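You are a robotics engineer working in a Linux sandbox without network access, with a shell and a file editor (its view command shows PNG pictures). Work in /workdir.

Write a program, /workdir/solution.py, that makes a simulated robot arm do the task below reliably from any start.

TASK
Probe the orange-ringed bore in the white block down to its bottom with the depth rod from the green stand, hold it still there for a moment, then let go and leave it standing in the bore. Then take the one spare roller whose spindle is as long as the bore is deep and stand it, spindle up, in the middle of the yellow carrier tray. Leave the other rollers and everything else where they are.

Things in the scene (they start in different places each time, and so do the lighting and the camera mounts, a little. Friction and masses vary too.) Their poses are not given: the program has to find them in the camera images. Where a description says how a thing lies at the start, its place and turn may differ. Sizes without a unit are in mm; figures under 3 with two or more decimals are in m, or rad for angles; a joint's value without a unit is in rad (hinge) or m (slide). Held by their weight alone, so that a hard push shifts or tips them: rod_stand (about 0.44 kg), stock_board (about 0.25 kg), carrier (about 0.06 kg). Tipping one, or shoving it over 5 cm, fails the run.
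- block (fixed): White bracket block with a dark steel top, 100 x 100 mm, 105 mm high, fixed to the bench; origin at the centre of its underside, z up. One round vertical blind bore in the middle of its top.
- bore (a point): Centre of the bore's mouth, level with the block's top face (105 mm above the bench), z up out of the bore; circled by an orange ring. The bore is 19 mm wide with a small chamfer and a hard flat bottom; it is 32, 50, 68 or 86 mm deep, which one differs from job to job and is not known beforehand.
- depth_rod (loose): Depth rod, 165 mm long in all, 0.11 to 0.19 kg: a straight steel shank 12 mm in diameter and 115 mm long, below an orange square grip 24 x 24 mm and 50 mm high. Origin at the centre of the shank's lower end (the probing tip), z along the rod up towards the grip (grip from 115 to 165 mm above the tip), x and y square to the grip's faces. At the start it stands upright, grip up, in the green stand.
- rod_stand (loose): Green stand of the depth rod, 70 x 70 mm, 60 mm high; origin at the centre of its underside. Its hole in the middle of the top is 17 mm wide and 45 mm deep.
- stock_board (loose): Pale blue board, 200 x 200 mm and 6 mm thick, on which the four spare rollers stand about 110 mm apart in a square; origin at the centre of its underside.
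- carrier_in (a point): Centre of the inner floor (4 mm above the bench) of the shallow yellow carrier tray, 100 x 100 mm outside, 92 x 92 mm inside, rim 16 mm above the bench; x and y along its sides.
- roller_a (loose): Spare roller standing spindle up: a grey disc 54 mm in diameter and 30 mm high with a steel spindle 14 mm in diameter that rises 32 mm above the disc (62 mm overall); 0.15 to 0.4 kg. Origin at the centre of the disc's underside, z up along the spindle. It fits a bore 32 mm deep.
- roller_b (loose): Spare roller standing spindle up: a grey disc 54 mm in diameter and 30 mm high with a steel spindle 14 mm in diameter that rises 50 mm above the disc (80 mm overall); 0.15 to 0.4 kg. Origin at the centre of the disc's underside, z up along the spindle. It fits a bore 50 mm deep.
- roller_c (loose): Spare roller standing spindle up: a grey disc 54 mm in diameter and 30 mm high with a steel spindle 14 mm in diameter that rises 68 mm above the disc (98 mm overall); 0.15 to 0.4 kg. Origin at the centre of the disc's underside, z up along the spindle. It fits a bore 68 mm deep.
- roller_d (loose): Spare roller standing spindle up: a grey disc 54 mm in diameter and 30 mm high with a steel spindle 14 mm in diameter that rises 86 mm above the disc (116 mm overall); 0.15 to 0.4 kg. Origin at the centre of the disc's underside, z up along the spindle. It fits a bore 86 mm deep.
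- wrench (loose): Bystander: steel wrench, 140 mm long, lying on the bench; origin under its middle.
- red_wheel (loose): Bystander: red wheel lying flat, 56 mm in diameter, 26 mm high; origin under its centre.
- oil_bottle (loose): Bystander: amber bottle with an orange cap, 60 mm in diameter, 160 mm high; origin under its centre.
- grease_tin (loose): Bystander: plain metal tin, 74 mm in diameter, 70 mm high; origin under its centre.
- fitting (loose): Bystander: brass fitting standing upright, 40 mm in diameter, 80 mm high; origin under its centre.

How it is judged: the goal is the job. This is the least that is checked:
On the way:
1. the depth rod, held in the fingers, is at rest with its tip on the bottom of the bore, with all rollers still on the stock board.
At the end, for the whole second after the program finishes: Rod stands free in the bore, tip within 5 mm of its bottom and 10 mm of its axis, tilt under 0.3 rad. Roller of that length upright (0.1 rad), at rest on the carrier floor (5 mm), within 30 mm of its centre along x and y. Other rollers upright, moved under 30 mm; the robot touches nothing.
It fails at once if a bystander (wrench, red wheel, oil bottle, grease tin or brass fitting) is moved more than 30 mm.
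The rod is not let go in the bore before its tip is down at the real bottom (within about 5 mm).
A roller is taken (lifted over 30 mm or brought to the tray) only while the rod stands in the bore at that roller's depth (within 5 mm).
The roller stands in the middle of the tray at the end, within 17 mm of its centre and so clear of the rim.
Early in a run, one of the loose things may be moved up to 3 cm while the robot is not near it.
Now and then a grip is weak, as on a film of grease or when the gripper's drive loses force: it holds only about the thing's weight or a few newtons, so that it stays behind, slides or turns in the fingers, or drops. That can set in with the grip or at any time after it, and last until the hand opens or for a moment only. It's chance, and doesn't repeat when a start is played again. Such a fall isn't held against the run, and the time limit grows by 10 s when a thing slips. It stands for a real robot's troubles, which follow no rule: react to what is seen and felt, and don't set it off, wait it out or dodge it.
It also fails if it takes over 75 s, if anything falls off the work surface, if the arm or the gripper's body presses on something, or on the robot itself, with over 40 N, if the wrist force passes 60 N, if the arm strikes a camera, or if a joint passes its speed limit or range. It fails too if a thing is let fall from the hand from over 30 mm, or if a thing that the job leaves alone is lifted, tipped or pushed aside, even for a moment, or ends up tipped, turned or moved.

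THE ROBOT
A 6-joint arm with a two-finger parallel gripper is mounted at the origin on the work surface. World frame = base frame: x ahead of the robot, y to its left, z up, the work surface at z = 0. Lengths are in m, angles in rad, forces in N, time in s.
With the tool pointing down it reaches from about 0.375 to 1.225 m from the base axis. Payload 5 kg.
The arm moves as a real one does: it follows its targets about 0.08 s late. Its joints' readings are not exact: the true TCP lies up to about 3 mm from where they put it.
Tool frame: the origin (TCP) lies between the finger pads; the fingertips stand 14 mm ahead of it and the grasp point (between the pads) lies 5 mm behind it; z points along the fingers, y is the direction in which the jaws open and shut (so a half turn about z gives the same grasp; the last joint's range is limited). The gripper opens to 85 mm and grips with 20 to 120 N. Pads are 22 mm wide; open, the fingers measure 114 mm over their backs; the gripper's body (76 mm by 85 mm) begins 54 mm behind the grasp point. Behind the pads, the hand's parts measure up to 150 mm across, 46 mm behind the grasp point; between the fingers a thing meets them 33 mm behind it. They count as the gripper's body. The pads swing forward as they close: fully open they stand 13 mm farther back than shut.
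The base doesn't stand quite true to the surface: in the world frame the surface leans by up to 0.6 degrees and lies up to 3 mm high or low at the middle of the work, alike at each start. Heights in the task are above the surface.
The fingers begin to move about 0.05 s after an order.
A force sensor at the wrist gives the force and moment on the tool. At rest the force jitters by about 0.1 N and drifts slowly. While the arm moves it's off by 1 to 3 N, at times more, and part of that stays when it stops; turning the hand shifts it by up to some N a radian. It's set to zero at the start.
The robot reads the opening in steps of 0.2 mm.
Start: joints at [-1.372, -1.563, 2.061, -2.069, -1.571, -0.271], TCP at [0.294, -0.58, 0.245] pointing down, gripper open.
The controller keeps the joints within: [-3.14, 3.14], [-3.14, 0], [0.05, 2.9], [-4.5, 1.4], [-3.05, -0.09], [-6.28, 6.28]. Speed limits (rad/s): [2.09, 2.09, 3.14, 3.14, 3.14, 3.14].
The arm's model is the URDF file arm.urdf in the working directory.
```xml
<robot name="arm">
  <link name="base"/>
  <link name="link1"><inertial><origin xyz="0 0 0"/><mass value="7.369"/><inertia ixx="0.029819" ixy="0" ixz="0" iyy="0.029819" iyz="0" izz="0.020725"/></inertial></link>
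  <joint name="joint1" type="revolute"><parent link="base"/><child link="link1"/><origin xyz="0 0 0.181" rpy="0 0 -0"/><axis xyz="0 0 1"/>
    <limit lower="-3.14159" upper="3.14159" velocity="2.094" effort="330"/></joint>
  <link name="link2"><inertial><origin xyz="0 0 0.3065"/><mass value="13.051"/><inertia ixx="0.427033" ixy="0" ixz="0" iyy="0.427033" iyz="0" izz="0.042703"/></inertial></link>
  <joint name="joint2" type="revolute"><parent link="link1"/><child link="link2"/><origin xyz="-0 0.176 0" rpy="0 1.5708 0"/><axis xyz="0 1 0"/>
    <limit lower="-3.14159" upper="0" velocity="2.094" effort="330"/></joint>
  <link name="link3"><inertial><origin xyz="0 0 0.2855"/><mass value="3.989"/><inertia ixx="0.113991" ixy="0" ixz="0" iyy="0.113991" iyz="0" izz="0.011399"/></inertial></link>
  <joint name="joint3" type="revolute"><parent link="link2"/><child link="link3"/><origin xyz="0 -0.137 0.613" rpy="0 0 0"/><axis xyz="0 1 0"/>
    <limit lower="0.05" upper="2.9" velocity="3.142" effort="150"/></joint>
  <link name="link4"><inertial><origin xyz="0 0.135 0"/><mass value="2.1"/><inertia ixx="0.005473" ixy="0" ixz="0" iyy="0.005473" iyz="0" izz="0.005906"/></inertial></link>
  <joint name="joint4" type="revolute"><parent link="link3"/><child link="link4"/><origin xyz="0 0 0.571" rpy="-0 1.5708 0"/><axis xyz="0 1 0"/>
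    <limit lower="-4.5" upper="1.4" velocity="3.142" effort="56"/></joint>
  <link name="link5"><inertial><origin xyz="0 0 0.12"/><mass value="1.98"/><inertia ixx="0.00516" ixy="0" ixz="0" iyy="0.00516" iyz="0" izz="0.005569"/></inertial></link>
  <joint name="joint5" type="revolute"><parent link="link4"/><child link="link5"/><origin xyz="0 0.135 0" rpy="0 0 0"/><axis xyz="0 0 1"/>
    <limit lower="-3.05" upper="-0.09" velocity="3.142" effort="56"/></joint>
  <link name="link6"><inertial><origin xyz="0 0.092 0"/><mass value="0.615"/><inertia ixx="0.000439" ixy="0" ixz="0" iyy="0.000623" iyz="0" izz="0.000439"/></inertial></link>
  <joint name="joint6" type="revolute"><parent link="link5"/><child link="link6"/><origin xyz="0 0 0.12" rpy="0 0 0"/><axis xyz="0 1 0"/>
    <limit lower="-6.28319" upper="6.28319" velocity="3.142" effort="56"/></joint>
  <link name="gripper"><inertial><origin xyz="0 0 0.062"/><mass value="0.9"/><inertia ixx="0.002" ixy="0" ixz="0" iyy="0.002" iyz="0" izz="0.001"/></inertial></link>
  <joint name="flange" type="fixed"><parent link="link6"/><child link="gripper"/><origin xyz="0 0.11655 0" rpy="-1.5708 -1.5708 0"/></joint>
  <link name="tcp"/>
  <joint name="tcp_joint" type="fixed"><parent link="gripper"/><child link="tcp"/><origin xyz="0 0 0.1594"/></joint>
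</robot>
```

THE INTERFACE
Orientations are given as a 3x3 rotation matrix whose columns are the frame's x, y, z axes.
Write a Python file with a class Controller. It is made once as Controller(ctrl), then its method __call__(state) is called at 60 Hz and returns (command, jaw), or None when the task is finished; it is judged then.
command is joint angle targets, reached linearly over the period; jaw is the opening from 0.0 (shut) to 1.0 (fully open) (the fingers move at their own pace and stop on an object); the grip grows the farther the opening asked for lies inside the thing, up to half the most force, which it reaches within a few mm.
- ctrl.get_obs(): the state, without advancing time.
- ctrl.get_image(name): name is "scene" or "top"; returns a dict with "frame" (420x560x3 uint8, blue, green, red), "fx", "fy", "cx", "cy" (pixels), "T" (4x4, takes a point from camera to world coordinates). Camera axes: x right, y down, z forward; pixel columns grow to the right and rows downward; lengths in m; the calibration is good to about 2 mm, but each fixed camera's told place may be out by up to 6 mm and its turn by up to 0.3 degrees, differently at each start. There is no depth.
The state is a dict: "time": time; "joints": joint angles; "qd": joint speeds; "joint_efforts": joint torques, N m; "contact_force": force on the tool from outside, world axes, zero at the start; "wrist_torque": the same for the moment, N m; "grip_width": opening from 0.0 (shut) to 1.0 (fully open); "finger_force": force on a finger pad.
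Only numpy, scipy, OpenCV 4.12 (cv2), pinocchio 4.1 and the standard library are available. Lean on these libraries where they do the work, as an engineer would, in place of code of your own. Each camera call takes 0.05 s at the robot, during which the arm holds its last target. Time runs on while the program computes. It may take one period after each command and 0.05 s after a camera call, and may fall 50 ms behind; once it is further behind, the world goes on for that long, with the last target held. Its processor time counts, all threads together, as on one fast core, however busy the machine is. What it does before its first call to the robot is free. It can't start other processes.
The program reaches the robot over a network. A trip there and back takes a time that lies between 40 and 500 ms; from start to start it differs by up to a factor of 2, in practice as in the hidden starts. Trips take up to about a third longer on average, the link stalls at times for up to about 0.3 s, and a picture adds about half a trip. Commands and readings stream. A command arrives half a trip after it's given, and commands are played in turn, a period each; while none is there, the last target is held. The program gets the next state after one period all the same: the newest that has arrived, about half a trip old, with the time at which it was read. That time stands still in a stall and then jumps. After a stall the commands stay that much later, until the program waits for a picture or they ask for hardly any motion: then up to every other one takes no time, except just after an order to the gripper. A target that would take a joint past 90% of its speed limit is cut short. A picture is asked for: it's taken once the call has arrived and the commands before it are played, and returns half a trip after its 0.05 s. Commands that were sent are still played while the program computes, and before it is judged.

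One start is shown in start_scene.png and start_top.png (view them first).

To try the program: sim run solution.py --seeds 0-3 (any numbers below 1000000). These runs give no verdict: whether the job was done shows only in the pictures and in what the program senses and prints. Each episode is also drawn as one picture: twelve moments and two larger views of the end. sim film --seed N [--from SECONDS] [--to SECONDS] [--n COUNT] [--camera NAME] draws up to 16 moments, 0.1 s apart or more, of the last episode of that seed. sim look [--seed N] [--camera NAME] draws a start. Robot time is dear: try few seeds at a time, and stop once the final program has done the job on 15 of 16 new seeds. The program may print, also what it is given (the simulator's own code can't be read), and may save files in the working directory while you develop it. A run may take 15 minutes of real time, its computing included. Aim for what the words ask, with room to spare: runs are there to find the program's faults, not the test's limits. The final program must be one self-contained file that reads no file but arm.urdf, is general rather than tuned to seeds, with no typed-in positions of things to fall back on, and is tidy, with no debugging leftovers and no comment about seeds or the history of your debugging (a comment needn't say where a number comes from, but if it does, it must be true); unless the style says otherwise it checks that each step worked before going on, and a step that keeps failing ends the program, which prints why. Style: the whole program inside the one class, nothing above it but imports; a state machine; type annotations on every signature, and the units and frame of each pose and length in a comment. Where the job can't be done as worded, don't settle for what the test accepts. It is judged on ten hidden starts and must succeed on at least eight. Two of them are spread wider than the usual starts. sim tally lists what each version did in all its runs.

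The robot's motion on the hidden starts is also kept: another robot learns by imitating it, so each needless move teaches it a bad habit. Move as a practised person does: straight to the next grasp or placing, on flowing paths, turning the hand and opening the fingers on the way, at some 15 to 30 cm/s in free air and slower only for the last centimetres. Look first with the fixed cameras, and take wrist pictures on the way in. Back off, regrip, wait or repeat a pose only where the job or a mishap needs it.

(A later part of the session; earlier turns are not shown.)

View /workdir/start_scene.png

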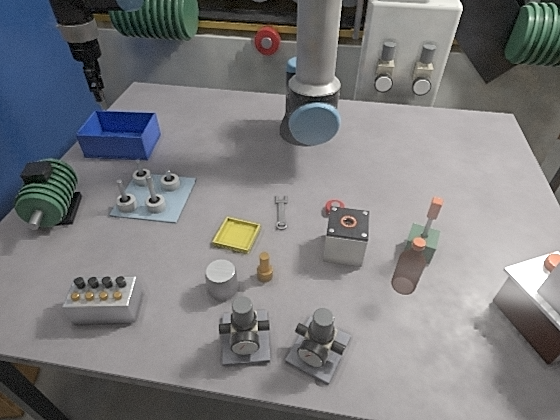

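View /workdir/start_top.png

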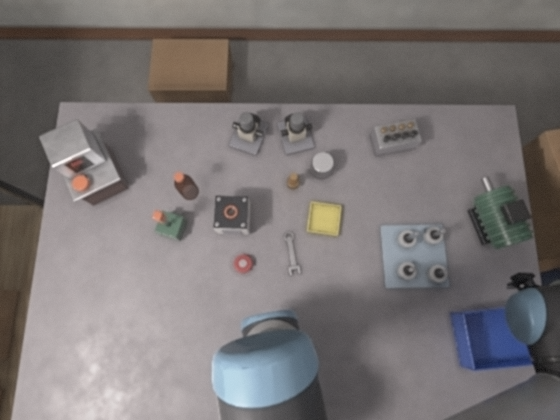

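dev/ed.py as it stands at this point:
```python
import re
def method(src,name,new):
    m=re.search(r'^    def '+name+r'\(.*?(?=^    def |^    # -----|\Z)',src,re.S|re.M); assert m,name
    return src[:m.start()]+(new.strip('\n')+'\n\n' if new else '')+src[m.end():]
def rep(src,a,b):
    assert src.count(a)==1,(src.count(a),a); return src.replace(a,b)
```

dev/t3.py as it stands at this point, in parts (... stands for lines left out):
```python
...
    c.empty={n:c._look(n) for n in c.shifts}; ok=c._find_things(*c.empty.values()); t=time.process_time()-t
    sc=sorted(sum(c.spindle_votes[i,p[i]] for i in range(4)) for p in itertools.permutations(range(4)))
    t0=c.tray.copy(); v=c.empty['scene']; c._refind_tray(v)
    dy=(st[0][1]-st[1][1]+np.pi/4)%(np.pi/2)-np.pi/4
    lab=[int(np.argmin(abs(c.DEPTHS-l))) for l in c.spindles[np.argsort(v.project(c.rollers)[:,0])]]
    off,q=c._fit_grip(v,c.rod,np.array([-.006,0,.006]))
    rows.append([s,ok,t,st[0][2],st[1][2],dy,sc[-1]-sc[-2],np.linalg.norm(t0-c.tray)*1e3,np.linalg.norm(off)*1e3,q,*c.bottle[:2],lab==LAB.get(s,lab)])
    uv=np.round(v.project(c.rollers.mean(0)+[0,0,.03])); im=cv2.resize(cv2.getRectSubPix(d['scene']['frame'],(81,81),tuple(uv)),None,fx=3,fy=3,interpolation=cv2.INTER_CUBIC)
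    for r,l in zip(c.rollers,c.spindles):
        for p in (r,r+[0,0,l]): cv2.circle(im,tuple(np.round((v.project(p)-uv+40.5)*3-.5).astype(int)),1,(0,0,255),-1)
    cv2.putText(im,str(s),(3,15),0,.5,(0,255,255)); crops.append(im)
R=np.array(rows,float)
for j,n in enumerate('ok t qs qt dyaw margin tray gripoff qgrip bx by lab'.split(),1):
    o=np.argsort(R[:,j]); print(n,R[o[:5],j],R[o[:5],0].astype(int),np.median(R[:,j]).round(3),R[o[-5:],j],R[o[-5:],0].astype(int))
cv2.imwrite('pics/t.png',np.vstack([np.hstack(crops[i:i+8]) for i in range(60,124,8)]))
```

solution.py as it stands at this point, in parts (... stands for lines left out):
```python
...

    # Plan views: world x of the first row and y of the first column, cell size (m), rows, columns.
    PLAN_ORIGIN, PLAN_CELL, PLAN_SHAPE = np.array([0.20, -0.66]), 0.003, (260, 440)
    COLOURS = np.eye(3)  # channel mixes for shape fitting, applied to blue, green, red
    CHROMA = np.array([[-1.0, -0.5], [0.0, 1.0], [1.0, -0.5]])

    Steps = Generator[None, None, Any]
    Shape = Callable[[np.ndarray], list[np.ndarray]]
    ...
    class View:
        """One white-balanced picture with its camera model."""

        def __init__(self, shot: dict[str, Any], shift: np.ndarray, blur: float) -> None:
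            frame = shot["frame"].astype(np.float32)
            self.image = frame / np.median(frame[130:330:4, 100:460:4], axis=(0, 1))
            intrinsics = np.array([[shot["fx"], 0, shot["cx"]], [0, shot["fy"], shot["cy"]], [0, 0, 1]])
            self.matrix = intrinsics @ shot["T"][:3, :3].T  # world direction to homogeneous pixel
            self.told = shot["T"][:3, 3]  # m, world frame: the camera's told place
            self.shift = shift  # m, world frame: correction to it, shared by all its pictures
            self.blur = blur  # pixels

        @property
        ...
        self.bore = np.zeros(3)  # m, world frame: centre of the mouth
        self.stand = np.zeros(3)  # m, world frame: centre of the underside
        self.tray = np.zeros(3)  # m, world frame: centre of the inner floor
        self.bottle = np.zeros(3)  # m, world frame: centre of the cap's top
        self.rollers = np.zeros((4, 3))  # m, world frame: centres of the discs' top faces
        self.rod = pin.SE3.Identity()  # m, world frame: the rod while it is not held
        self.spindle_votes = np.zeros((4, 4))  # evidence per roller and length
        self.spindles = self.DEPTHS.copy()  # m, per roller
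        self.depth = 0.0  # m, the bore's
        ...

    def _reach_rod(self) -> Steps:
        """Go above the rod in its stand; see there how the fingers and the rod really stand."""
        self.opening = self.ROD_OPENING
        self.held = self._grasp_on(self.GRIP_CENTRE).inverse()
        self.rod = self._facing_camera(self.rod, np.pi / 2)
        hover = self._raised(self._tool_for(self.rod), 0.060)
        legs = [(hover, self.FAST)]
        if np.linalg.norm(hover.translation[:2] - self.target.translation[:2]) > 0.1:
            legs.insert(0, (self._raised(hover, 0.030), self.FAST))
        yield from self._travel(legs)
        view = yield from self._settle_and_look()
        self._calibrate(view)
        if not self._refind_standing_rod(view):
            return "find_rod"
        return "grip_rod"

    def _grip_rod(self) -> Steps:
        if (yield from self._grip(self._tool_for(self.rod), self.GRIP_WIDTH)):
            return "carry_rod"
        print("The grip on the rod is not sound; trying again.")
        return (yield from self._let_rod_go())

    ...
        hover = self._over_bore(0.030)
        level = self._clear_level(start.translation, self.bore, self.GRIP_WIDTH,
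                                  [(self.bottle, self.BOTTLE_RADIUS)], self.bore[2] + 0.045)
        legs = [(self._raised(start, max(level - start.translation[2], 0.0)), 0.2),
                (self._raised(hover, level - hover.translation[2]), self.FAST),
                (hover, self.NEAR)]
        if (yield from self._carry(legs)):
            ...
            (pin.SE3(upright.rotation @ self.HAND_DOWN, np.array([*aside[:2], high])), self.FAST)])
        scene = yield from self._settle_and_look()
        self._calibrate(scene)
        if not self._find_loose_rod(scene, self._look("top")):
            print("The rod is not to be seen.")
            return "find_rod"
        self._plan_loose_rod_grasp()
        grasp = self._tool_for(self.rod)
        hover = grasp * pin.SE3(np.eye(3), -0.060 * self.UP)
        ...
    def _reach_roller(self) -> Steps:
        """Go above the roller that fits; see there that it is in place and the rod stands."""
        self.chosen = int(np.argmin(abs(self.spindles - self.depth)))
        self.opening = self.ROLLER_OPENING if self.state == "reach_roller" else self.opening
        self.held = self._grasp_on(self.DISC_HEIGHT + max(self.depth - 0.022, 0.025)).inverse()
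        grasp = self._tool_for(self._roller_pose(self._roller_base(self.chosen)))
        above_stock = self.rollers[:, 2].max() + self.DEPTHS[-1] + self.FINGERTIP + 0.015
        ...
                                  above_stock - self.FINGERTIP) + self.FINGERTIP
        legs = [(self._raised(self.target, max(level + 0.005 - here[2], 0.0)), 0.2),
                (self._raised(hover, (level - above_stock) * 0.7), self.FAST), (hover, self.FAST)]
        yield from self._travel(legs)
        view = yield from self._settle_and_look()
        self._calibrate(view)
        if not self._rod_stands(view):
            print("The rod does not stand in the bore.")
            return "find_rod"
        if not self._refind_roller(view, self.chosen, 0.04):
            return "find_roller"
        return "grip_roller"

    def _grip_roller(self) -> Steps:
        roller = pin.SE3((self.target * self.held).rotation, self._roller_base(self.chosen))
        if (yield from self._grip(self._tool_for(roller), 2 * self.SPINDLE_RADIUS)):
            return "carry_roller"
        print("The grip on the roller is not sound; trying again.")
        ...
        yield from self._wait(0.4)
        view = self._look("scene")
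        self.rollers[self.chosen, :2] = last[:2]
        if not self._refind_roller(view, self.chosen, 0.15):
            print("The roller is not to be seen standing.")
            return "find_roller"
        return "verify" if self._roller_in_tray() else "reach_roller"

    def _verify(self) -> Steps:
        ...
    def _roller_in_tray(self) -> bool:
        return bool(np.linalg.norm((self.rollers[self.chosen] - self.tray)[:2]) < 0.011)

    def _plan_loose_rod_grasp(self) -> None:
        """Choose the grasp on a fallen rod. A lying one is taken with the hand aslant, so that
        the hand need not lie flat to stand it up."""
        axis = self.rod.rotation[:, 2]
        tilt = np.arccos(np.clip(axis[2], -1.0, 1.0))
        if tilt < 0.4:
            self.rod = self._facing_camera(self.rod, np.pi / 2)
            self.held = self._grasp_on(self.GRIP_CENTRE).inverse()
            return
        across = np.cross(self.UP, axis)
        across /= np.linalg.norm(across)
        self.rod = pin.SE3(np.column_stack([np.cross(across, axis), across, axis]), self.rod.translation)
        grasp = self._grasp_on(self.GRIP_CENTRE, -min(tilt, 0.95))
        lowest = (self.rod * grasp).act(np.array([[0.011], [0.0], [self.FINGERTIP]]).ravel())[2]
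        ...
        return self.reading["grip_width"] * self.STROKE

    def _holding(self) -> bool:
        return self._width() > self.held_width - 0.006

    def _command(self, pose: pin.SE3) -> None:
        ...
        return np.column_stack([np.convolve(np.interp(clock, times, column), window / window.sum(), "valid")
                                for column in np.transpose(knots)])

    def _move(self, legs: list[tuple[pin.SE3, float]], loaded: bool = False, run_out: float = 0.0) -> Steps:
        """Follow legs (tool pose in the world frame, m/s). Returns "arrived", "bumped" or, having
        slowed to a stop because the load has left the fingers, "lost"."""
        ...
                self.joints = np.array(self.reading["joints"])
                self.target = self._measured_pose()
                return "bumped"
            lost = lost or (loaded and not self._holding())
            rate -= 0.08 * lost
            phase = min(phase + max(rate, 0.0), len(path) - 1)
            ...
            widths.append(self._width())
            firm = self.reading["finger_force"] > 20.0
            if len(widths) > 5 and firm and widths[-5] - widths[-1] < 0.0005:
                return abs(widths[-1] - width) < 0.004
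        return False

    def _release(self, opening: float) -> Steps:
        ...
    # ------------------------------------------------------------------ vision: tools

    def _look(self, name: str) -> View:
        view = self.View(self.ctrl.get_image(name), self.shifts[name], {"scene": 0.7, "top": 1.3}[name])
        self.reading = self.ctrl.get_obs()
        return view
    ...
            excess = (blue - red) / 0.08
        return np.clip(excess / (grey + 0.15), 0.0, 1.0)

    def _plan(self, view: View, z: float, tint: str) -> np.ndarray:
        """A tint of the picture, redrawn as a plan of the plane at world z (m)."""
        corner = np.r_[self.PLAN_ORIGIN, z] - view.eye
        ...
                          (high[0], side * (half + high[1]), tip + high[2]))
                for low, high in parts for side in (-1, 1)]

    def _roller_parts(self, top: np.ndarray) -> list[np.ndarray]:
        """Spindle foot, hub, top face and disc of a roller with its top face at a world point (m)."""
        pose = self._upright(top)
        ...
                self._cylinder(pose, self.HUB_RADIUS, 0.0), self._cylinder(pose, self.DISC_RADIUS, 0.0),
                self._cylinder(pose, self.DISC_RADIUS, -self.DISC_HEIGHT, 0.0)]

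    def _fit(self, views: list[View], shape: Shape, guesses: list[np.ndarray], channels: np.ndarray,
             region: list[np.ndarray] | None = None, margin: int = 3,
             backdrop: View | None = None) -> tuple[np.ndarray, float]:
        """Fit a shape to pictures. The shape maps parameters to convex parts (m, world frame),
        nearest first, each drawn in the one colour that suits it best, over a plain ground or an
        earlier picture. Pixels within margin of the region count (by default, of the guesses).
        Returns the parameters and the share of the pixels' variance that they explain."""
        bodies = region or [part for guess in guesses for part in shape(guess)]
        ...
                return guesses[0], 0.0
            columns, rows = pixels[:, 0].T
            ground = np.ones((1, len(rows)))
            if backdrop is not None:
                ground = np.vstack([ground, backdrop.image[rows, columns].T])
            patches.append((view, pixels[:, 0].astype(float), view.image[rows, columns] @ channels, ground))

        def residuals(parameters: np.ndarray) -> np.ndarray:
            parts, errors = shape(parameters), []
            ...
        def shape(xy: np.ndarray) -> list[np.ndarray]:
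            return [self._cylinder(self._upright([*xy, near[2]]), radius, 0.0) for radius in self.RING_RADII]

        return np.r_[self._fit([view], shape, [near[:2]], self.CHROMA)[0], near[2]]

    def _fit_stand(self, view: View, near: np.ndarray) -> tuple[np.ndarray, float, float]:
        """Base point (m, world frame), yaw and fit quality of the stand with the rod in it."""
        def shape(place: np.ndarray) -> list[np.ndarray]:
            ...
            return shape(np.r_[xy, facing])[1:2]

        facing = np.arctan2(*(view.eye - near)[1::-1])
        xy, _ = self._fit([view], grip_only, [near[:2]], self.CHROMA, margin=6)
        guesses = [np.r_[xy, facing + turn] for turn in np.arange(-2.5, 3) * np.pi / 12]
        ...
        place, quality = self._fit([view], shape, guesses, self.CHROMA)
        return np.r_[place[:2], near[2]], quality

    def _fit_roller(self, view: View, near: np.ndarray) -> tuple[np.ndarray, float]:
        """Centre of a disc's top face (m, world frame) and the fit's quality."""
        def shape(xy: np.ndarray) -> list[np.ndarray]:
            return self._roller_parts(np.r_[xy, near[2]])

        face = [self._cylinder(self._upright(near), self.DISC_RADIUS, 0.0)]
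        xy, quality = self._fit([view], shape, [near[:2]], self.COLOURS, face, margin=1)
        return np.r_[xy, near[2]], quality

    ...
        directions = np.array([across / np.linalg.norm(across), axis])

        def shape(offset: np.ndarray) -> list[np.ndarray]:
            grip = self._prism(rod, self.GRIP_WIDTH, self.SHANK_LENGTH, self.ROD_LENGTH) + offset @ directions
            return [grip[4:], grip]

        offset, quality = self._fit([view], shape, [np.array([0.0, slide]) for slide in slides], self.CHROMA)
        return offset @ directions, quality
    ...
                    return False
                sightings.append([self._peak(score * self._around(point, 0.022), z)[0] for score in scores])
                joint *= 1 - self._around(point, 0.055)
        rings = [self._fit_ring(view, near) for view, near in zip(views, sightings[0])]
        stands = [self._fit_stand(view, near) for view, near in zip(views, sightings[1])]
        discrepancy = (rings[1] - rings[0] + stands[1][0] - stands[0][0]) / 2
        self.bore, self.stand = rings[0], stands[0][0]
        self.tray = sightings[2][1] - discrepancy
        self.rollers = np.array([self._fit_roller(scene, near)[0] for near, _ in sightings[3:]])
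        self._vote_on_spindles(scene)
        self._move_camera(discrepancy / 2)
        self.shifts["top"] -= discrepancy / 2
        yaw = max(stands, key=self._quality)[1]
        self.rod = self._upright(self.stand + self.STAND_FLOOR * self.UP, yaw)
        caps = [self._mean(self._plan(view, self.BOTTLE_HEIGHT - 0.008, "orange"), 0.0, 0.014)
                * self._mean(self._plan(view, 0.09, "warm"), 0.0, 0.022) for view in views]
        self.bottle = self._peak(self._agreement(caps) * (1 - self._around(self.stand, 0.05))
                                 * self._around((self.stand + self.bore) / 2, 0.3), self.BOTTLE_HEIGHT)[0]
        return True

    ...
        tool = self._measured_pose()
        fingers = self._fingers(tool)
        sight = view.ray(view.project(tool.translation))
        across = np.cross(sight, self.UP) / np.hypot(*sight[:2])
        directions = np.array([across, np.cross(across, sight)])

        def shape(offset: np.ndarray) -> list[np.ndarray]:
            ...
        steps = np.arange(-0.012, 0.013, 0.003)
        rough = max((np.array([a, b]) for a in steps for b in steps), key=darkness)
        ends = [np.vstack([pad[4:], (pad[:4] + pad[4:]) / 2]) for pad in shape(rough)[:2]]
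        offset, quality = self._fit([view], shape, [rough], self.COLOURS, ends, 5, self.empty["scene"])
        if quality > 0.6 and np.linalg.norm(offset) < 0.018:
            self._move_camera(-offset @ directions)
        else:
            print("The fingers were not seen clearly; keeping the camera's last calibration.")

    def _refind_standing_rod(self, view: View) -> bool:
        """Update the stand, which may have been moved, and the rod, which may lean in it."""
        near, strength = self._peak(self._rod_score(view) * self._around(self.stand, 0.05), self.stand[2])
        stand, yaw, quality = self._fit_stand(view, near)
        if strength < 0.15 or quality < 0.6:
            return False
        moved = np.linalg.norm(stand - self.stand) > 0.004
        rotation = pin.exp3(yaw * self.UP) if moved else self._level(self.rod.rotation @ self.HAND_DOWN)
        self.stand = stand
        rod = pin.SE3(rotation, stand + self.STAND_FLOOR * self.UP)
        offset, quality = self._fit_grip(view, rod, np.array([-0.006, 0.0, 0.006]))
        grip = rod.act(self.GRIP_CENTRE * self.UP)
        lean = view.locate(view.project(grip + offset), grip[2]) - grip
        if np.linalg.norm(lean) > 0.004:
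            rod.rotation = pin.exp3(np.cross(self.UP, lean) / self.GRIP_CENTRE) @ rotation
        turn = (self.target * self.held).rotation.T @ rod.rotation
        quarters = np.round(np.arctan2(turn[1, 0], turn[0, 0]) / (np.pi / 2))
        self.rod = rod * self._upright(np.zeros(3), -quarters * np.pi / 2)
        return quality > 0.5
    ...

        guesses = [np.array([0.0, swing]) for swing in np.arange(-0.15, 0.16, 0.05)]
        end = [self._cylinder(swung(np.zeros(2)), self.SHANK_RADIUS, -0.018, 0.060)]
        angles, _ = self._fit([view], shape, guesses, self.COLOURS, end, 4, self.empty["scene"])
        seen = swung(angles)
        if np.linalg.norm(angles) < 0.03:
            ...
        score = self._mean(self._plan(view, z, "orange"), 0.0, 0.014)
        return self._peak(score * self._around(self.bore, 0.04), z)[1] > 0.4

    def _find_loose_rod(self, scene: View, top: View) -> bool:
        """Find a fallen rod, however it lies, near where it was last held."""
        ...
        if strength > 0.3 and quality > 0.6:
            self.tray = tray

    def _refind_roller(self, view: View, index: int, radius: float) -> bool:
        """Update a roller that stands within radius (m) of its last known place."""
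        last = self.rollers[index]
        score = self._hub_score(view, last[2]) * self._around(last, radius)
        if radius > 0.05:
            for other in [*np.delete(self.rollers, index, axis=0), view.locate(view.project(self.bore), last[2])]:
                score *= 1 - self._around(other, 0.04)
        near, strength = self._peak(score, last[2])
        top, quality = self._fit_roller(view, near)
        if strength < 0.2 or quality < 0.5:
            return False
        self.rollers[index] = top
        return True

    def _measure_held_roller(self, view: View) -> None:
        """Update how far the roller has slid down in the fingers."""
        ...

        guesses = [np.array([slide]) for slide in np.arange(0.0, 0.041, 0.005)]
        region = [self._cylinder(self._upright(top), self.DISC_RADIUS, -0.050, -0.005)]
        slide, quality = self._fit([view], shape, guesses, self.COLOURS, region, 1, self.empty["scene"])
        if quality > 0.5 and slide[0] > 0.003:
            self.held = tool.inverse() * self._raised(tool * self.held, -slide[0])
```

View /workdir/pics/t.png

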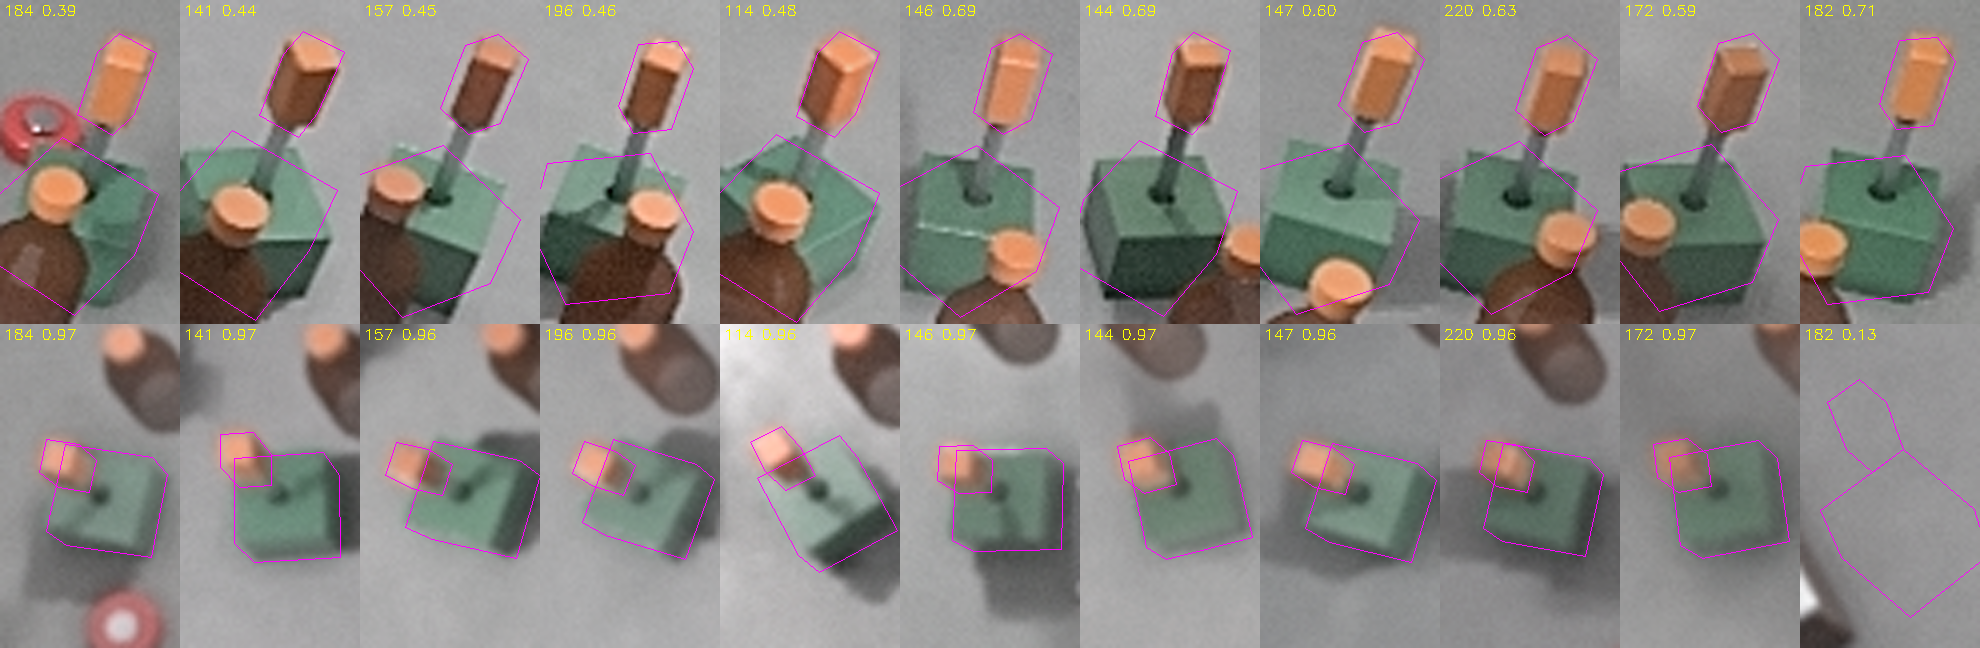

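```bash
cd /workdir; cat > dev/e2.py <<'E'
from ed import *
s=open('solution.py').read()
s=rep(s,'''    COLOURS = np.eye(3)  # channel mixes for shape fitting, applied to blue, green, red
    CHROMA = np.array([[-1.0, -0.5], [0.0, 1.0], [1.0, -0.5]])
''','')
s=rep(s,'''shot: dict[str, Any], shift: np.ndarray, blur: float) -> None:
''','''name: str, shot: dict[str, Any], shift: np.ndarray) -> None:
            self.name = name
''')
s=rep(s,"self.blur = blur  # pixels",'self.blur = {"scene": 0.7, "top": 1.3}[name]  # pixels')
s=rep(s,'self.View(self.ctrl.get_image(name), self.shifts[name], {"scene": 0.7, "top": 1.3}[name])','self.View(name, self.ctrl.get_image(name), self.shifts[name])')
s=rep(s,'channels: np.ndarray,\n             region: list[np.ndarray] | None = None, margin: int = 3,\n             backdrop: View | None = None)','channels: str,\n             region: list[np.ndarray] | None = None, margin: int = 3,\n             backdrop: bool = False)')
s=rep(s,'''over a plain ground or an
        earlier picture.''','''over a plain ground or, as a
        backdrop, the first picture.''')
s=rep(s,'''            if backdrop is not None:
                ground = np.vstack([ground, backdrop.image[rows, columns].T])
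            patches.append((view, pixels[:, 0].astype(float), view.image[rows, columns] @ channels, ground))
''','''            if backdrop:
                ground = np.vstack([ground, self.empty[view.name].image[rows, columns].T])
            colours = self._channels(view.image[rows, columns], channels)
            patches.append((view, pixels[:, 0].astype(float), colours, ground))
''')
s=rep(s,'''    def _plan(self''','''    def _channels(self, colours: np.ndarray, name: str) -> np.ndarray:
        """Rows of blue, green, red reduced to what a fit compares: "all", "chroma" or "orange"."""
        blue, green, red = colours.T.astype(float)
        if name == "chroma":
            return np.column_stack([red - blue, green - (red + blue) / 2])
        if name == "orange":
            return np.maximum(np.minimum(red - green, 3 * (green - blue)), -0.02)[:, None]
        return colours.astype(float)

    def _plan(self''')
s=s.replace(', self.empty["scene"])\n        if quality > 0.6 and np',', True)\n        if quality > 0.6 and np').replace('end, 4, self.empty["scene"])','end, 4, True)').replace('region, 1, self.empty["scene"])','region, 1, True)')
s=s.replace('self.COLOURS','"all"').replace('self.CHROMA','"chroma"')
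s=method(s,'_fit_stand','''
    def _fit_stand_yaw(self, view: View, near: np.ndarray) -> float:
        """Yaw of the stand, and so of the rod in it, whose base is near a point (m, world frame)."""
        def shape(place: np.ndarray) -> list[np.ndarray]:
            pose = self._upright([*place[:2], near[2]], place[2])
            stand = self._prism(pose, self.STAND_WIDTH, 0.0, self.STAND_HEIGHT)
            return [*self._grip_parts(self._raised(pose, self.STAND_FLOOR)), stand[4:], stand]

        guesses = [np.r_[near[:2], yaw] for yaw in np.arange(6) * np.pi / 12]
        return self._fit([view], shape, guesses, "chroma")[0][2]

    def _fit_standing_grip(self, view: View, near: np.ndarray, yaw: float) -> tuple[np.ndarray, float]:
        """The point (m, world frame) on the stand's underside below the grip, and the fit's quality."""
        def shape(xy: np.ndarray) -> list[np.ndarray]:
            return self._grip_parts(self._upright([*xy, near[2] + self.STAND_FLOOR], yaw))

        xy, quality = self._fit([view], shape, [near[:2]], "orange", margin=5)
        return np.r_[xy, near[2]], quality
''')
s=rep(s,'''    def _roller_parts(''','''    def _grip_parts(self, rod: pin.SE3) -> list[np.ndarray]:
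        """Top face and body (m, world frame) of the grip of a rod at a pose."""
        grip = self._prism(rod, self.GRIP_WIDTH, self.SHANK_LENGTH, self.ROD_LENGTH)
        return [grip[4:], grip]

    def _roller_parts(''')
s=rep(s,'''            grip = self._prism(rod, self.GRIP_WIDTH, self.SHANK_LENGTH, self.ROD_LENGTH) + offset @ directions
            return [grip[4:], grip]
''','''            return [part + offset @ directions for part in self._grip_parts(rod)]
''')
s=rep(s,'for slide in slides], "chroma")','for slide in slides], "orange")')
s=method(s,'_fit_roller','''
    def _fit_roller(self, view: View, guesses: list[np.ndarray]) -> tuple[np.ndarray, float]:
        """Centre of a disc's top face (m, world frame) and the quality of the best fit from guesses."""
        def shape(xy: np.ndarray) -> list[np.ndarray]:
            return self._roller_parts(np.r_[xy, guesses[0][2]])

        best, best_quality = guesses[0], 0.0
        for index, guess in enumerate(guesses):
            if index == 0 or np.linalg.norm(guess - best) > 0.005:
                xy, quality = self._fit([view], shape, [guess[:2]], "all", shape(guess[:2])[-1:], margin=1)
                if quality > best_quality:
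                    best, best_quality = np.r_[xy, guess[2]], quality
        return best, best_quality
''')
a=s.index('        rings = [self._fit_ring'); b=s.index('        caps = [')
s=s[:a]+'''        rings = [self._fit_ring(view, near) for view, near in zip(views, sightings[0])]
        yaw = self._fit_stand_yaw(top, self._fit_standing_grip(top, sightings[1][1], 0.0)[0])
        self.bore, discrepancy = rings[0], rings[1] - rings[0]
        self.stand, quality = self._fit_standing_grip(scene, sightings[1][0], yaw)
        if quality < 0.5 or np.linalg.norm(discrepancy) > 0.03:
            return False
        self.tray = sightings[2][1] - discrepancy
        self.rollers = np.array([self._fit_roller(scene, [in_top - discrepancy, in_scene])[0]
                                 for in_scene, in_top in sightings[3:]])
        self._vote_on_spindles(scene)
        self._move_camera(discrepancy / 2)
        self.shifts["top"] -= discrepancy / 2
        self.board = self.rollers.mean(0)
        self.rod = self._upright(self.stand + self.STAND_FLOOR * self.UP, yaw)
'''+s[b:]
s=method(s,'_quality','')
s=method(s,'_refind_standing_rod','''
    def _refind_standing_rod(self, view: View) -> bool:
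        """Update the rod in its stand. Untouched, it is upright but may have been moved with the
        stand; once it has slipped back in, it may lean."""
        grips = self._mean(self._plan(view, self.STAND_FLOOR + self.GRIP_CENTRE, "orange"), 0.0, 0.014)
        reach = 0.025 if self.rod_touched else 0.05
        near, strength = self._peak(grips * self._around(self.stand, reach), self.stand[2])
        yaw = np.arctan2(self.rod.rotation[1, 0], self.rod.rotation[0, 0])
        below, quality = self._fit_standing_grip(view, near, yaw)
        if strength < 0.4 or quality < 0.5 or np.linalg.norm(below - self.stand) > reach:
            return False
        if not self.rod_touched:
            self.stand = below
        lean = pin.exp3(np.cross(self.UP, below - self.stand) / self.GRIP_CENTRE)
        self.rod = pin.SE3(lean @ pin.exp3(yaw * self.UP), self.stand + self.STAND_FLOOR * self.UP)
        return True
''')
s=rep(s,'''        self.spindle_votes =''','''        self.rod_touched = False
        self.spindle_votes =''')
s=rep(s,'''        self.bottle = np.zeros''','''        self.board = np.zeros(3)  # m, world frame: middle of the four rollers at the start
        self.bottle = np.zeros''')
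s=rep(s,'''    def _grip_rod(self) -> Steps:
''','''    def _grip_rod(self) -> Steps:
        """Move in on the rod's grip and close the fingers."""
        self.rod_touched = True
''')
s=rep(s,'''    def _grip_roller(self) -> Steps:
''','''    def _grip_roller(self) -> Steps:
        """Move down around the spindle and close the fingers."""
''')
s=rep(s,'''                return abs(widths[-1] - width) < 0.004
''','''                self.held_width = widths[-1]
                return 0.75 * width < widths[-1] < 1.45 * width
''')
s=rep(s,"return self._width() > self.held_width - 0.006","return self._width() > 0.6 * self.held_width")
s=rep(s,'self.opening = self.ROLLER_OPENING if self.state == "reach_roller" else self.opening\n        ','')
s=rep(s,'''        yield from self._travel(legs)
        view = yield from self._settle_and_look()
        self._calibrate(view)
        if not self._rod_stands''','''        yield from self._travel(legs, self.ROLLER_OPENING)
        view = yield from self._settle_and_look()
        self._calibrate(view)
        if not self._rod_stands''')
s=method(s,'_travel','''
    def _travel(self, legs: list[tuple[pin.SE3, float]], opening: float | None = None) -> Steps:
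        """Move the empty hand along legs (tool pose in the world frame, m/s), setting the fingers
        to opening (m) on the way."""
        if (yield from self._move(legs, opening=opening)) == "bumped":
            yield from self._wait(0.2)
            raise self.Failure("the hand ran into something")
''')
s=rep(s,'''loaded: bool = False, run_out: float = 0.0) -> Steps:''','''loaded: bool = False, run_out: float = 0.0,
              opening: float | None = None) -> Steps:''')
s=rep(s,'''            lost = lost or''','''            if opening is not None and phase > 0.45 * len(path):
                self.opening = opening
            lost = lost or''')
s=rep(s,'''        self.opening = self.ROD_OPENING
        self.held = self._grasp''','''        self.held = self._grasp''')
s=rep(s,'''self._raised(hover, 0.030), self.FAST))
        yield from self._travel(legs)''','''self._raised(hover, 0.030), self.FAST))
        yield from self._travel(legs, self.ROD_OPENING)''')
s=rep(s,'''        legs = [(self._raised(start, max(level - start.translation[2], 0.0)), 0.2),
''','''        rise = level + self.GRIP_CENTRE - start.act(self.GRIP_CENTRE * self.UP)[2]
        legs = [(self._raised(start, max(rise, 0.0)), 0.2),
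''')
s=method(s,'_plan_loose_rod_grasp','''
    def _plan_loose_rod_grasp(self) -> None:
        """Choose the grasp on a fallen rod. A lying one is taken with the hand aslant, so that
        the hand need not lie flat to stand it up, and high enough to keep the pads off the bench."""
        if self.rod.rotation[2, 2] > 0.9:
            self.rod = self._facing_camera(self.rod, np.pi / 2)
            self.held = self._grasp_on(self.GRIP_CENTRE).inverse()
            return
        tool = self.rod * self._grasp_on(self.GRIP_CENTRE, -min(np.arccos(self.rod.rotation[2, 2]), 0.95))
        lowest = self._box(tool, (-0.011, 0.0, 0.0), (0.011, 0.0, self.FINGERTIP))[:, 2].min()
        self.held = self._raised(tool, max(0.005 - lowest, 0.0)).inverse() * self.rod
''')
s=method(s,'_find_loose_rod','''
    def _new_orange(self, view: View) -> np.ndarray:
        """Centres (pixels) of the orange patches in a picture that may be the rod's grip."""
        before = self._tint(self.empty[view.name].image, "orange")
        start = view.project(self.stand + (self.STAND_FLOOR + self.GRIP_CENTRE) * self.UP)
        cv2.circle(before, (round(start[0]), round(start[1])), 18, 0.0, -1)
        mask = (self._tint(view.image, "orange") - before > 0.35).astype(np.uint8)
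        _, _, statistics, centres = cv2.connectedComponentsWithStats(mask)
        return centres[1:][statistics[1:, cv2.CC_STAT_AREA] >= 20]

    def _locate_loose_grip(self, scene: View, top: View) -> np.ndarray | None:
        """Centre of the grip (m, world frame) near where the rod was last, if it can be seen.
        If only the top camera sees it, it is taken to lie on the bench behind something."""
        paired, single = [], []
        for pixel in self._new_orange(top):
            single.append(top.locate(pixel, self.GRIP_WIDTH / 2))
            for other in self._new_orange(scene):
                rays = np.column_stack([top.ray(pixel), -scene.ray(other)])
                ranges, misfit = np.linalg.lstsq(rays, scene.eye - top.eye, rcond=None)[:2]
                point = top.eye + ranges[0] * rays[:, 0]
                if misfit[0] < 0.012 ** 2 and -0.01 < point[2] < 0.27:
                    paired.append(point)
        for points in (paired, single):
            points = [point for point in points if np.linalg.norm((point - self.bottle)[:2]) > 0.04]
            distances = [np.linalg.norm((point - self.rod.translation)[:2]) for point in points]
            if points and min(distances) < 0.35:
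                return points[int(np.argmin(distances))]
        return None

    def _rod_pose(self, grip: np.ndarray, axis: np.ndarray) -> pin.SE3:
        """Rod pose from its grip's centre (m) and the direction from tip to grip (world frame).
        A lying rod rests on a face of the grip; a standing one keeps its last yaw."""
        axis = axis / np.linalg.norm(axis)
        side = self.rod.rotation[:, 1] if axis[2] > 0.9 else np.cross(self.UP, axis)
        front = np.cross(side, axis) / np.linalg.norm(np.cross(side, axis))
        return pin.SE3(np.column_stack([front, np.cross(axis, front), axis]), grip - self.GRIP_CENTRE * axis)

    def _find_loose_rod(self, scene: View, top: View) -> bool:
        """Update the pose of a fallen rod, whether it is in a hole, stands, leans or lies."""
        views = [scene, top]
        self.shifts["top"] += self.bore - self._fit_ring(self.empty["top"], self.bore)
        grip = self._locate_loose_grip(scene, top)
        if grip is None:
            return False
        for mouth in (self.bore, self.stand + self.STAND_HEIGHT * self.UP):
            if np.linalg.norm((grip - mouth)[:2]) < 0.035 and 0.045 < (grip - mouth)[2] < 0.125:
                self.rod = self._rod_pose(grip, grip - mouth + 0.016 * self.UP)
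                return True

        def shank_evidence(axis: np.ndarray) -> float:
            line, total = grip - np.linspace(0.035, 0.135, 20)[:, None] * axis, 0.0
            for view in views:
                side = np.cross(axis, grip - view.eye)
                strip = line[:, None] + np.outer([-0.013, 0.0, 0.013], side / np.linalg.norm(side))
                change = view.sample(strip) - self.empty[view.name].sample(strip)
                ridge = np.linalg.norm(change[:, [0, 2]] - change[:, [1]], axis=2).min(1)
                total += np.sqrt(ridge).mean()
            return float(total)

        def shape(place: np.ndarray) -> list[np.ndarray]:
            rod = self._rod_pose(place[:3], rough.rotation @ np.r_[place[3:], 1.0])
            return [self._grip_parts(rod)[1], self._cylinder(rod, self.SHANK_RADIUS, 0.0, self.SHANK_LENGTH)]

        grip[2] = max(grip[2], self.GRIP_WIDTH / 2)
        axes = [pin.exp3(turn * self.UP) @ [np.sin(tilt), 0.0, np.cos(tilt)]
                for tilt in np.linspace(0.0, 1.52, 13) for turn in np.arange(0.0, 2 * np.pi, 0.08)
                if np.cos(tilt) * self.GRIP_CENTRE < grip[2] + 0.005]
        rough = self._rod_pose(grip, max(axes, key=shank_evidence))
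        place, quality = self._fit(views, shape, [np.r_[grip, 0.0, 0.0]], "all", backdrop=True)
        grip, axis = place[:3], rough.rotation @ np.r_[place[3:], 1.0]
        if grip[2] < self.GRIP_WIDTH:
            grip, axis[2] = top.locate(top.project(grip), self.GRIP_WIDTH / 2), 0.03
        self.rod = self._rod_pose(grip, axis)
        return quality > 0.4
''')
s=method(s,'_refind_roller','''
    def _refind_roller(self, view: View, index: int, radius: float) -> bool:
        """Update a roller that stands within radius (m) of its last known place."""
        last = self.rollers[index]
        score = self._hub_score(view, last[2]) * self._around(last, radius)
        for other in [*np.delete(self.rollers, index, axis=0), view.locate(view.project(self.bore), last[2])]:
            score *= 1 - self._around(other, 0.04)
        near, strength = self._peak(score, last[2])
        top, quality = self._fit_roller(view, [last, near])
        if strength < 0.1 or quality < 0.45:
            return False
        self.rollers[index] = top
        return True
''')
s=rep(s,'''        return "verify" if self._roller''','''        top = self.rollers[self.chosen]
        floor = self.BOARD_HEIGHT if np.linalg.norm((top - self.board)[:2]) < 0.12 else 0.0
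        floor = self.tray[2] if np.linalg.norm((top - self.tray)[:2]) < self.TRAY_WIDTH / 2 else floor
        self.rollers[self.chosen] = view.locate(view.project(top), floor + self.DISC_HEIGHT)
        return "verify" if self._roller''')
s=rep(s,'''        across = np.cross(sight, self.UP) / np.hypot(*sight[:2])
        directions''','''        across = self._across(view, tool.translation)
        directions''')
open('solution.py','w').write(s)
E
python3 dev/e2.py
python3 - <<'E'
s=open('dev/t3.py').read()
s=s.replace('_fit_stand','_fit_roller').replace("    dy=(st[0][1]-st[1][1]+np.pi/4)%(np.pi/2)-np.pi/4\n","    r0=c.rollers.copy(); rf=all([c._refind_roller(v,i,.04) for i in range(4)]); dy=np.abs(r0-c.rollers).max()*1e3\n")
s=s.replace("st[0][2],st[1][2]","min(x[1] for x in st),rf").replace('qs qt dyaw','qroller refound rshift').replace("    sc=sorted","    if not ok: print('FAIL',s); crops.append(crops[-1]); continue\n    sc=sorted")
open('dev/t3.py','w').write(s)
E
python3 dev/t3.py
cat > dev/mk.py <<'E'
import sys
s=open('solution.py').read()
s+='''

import pickle as _pk, time as _tm
_Base=Controller
class Controller(_Base):
    def __init__(s,ctrl):
        super().__init__(ctrl); s.log=[]; s.shots=[]; s.last=None; s.fits=[]; s.t0=0
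    def _look(s,name):
        shot=s.ctrl.get_image(name); s.reading=s.ctrl.get_obs()
        s.shots.append(dict(name=name,shot=shot,state=s.state,reading=s.reading,vars=_pk.dumps({k:getattr(s,k) for k in 'shifts bore stand tray rollers rod held target bottle depth chosen spindles board rod_touched'.split()})))
        return s.View(name,shot,s.shifts[name])
    def _fit(s,views,shape,*a,**k):
        r=super()._fit(views,shape,*a,**k)
        for v in views: s.fits.append((len(s.shots)-1,shape.__qualname__.split('.')[1],v.name,[v.project(p) for p in shape(r[0])],r[0],r[1]))
        return r
    def __call__(s,st):
        try:
            r=super().__call__(st)
            r=s.inject(r)
        except Exception:
            import traceback; traceback.print_exc(); r=None
        if s.state!=s.last: s.last=s.state; s.trace=getattr(s,'trace','')+f"{s.state}@{s.reading['time']:.1f} "
        s.log.append((s.state,s.reading,s.target.homogeneous,s._measured_pose().homogeneous,s.opening,s.held.homogeneous))
        if r is None:
            print(s.trace); n=f'/workdir/data/run_{_tm.time_ns()}.pkl'; print(n)
            _pk.dump(dict(log=s.log,shots=s.shots,fits=s.fits),open(n,'wb'))
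        return r
    def inject(s,r):
'''+(open(sys.argv[1]).read() if len(sys.argv)>1 else '        return r\n')
open('dev/logged.py','w').write(s)
E
```

```text
FAIL 182
ok [1. 1. 1. 1. 1.] [100 101 102 103 104] 1.0 [1. 1. 1. 1. 1.] [219 220 221 222 223]
t [0.259 0.268 0.273 0.275 0.277] [157 220 152 104 105] 0.337 [0.398 0.403 0.42  0.421 0.47 ] [150 112 190 170 185]
qroller [0.335 0.392 0.402 0.405 0.427] [179 131 101 135 129] 0.74 [0.859 0.859 0.863 0.877 0.879] [121 175 115 166 140]
refound [0. 0. 0. 0. 0.] [101 129 131 135 179] 1.0 [1. 1. 1. 1. 1.] [219 220 221 222 223]
rshift [0.01  0.012 0.015 0.017 0.021] [140 116 222 209 126] 0.094 [0.648 0.949 1.205 1.281 1.552] [111 203 206 129 185]
margin [1.821 2.512 2.741 2.997 3.611] [138 127 145 156 198] 7.429 [12.295 12.821 13.348 13.508 14.759] [163 188 113 191 129]
tray [0.108 0.779 0.851 0.914 1.027] [140 177 147 130 166] 3.323 [ 8.547  9.722 11.033 11.485 26.292] [159 101 181 104 186]
gripoff [0.016 0.017 0.017 0.019 0.02 ] [207 161 154 152 127] 0.771 [13.291 13.406 14.085 14.58  15.16 ] [109 196 203 179 158]
qgrip [0.602 0.717 0.748 0.801 0.856] [118 130 157 186 138] 0.892 [0.909 0.911 0.911 0.913 0.917] [171 222 179 158 203]
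bx [0.506 0.548 0.608 0.623 0.629] [183 186 109 207 205] 0.674 [0.722 0.728 0.749 0.782 0.803] [122 160 197 159 167]
by [-0.072  0.24   0.243  0.249  0.249] [186 205 168 149 208] 0.303 [0.36  0.372 0.387 0.39  0.396] [185 183 106 102 167]
lab [1. 1. 1. 1. 1.] [100 101 102 103 104] 1.0 [1. 1. 1. 1. 1.] [219 220 221 222 223]
```

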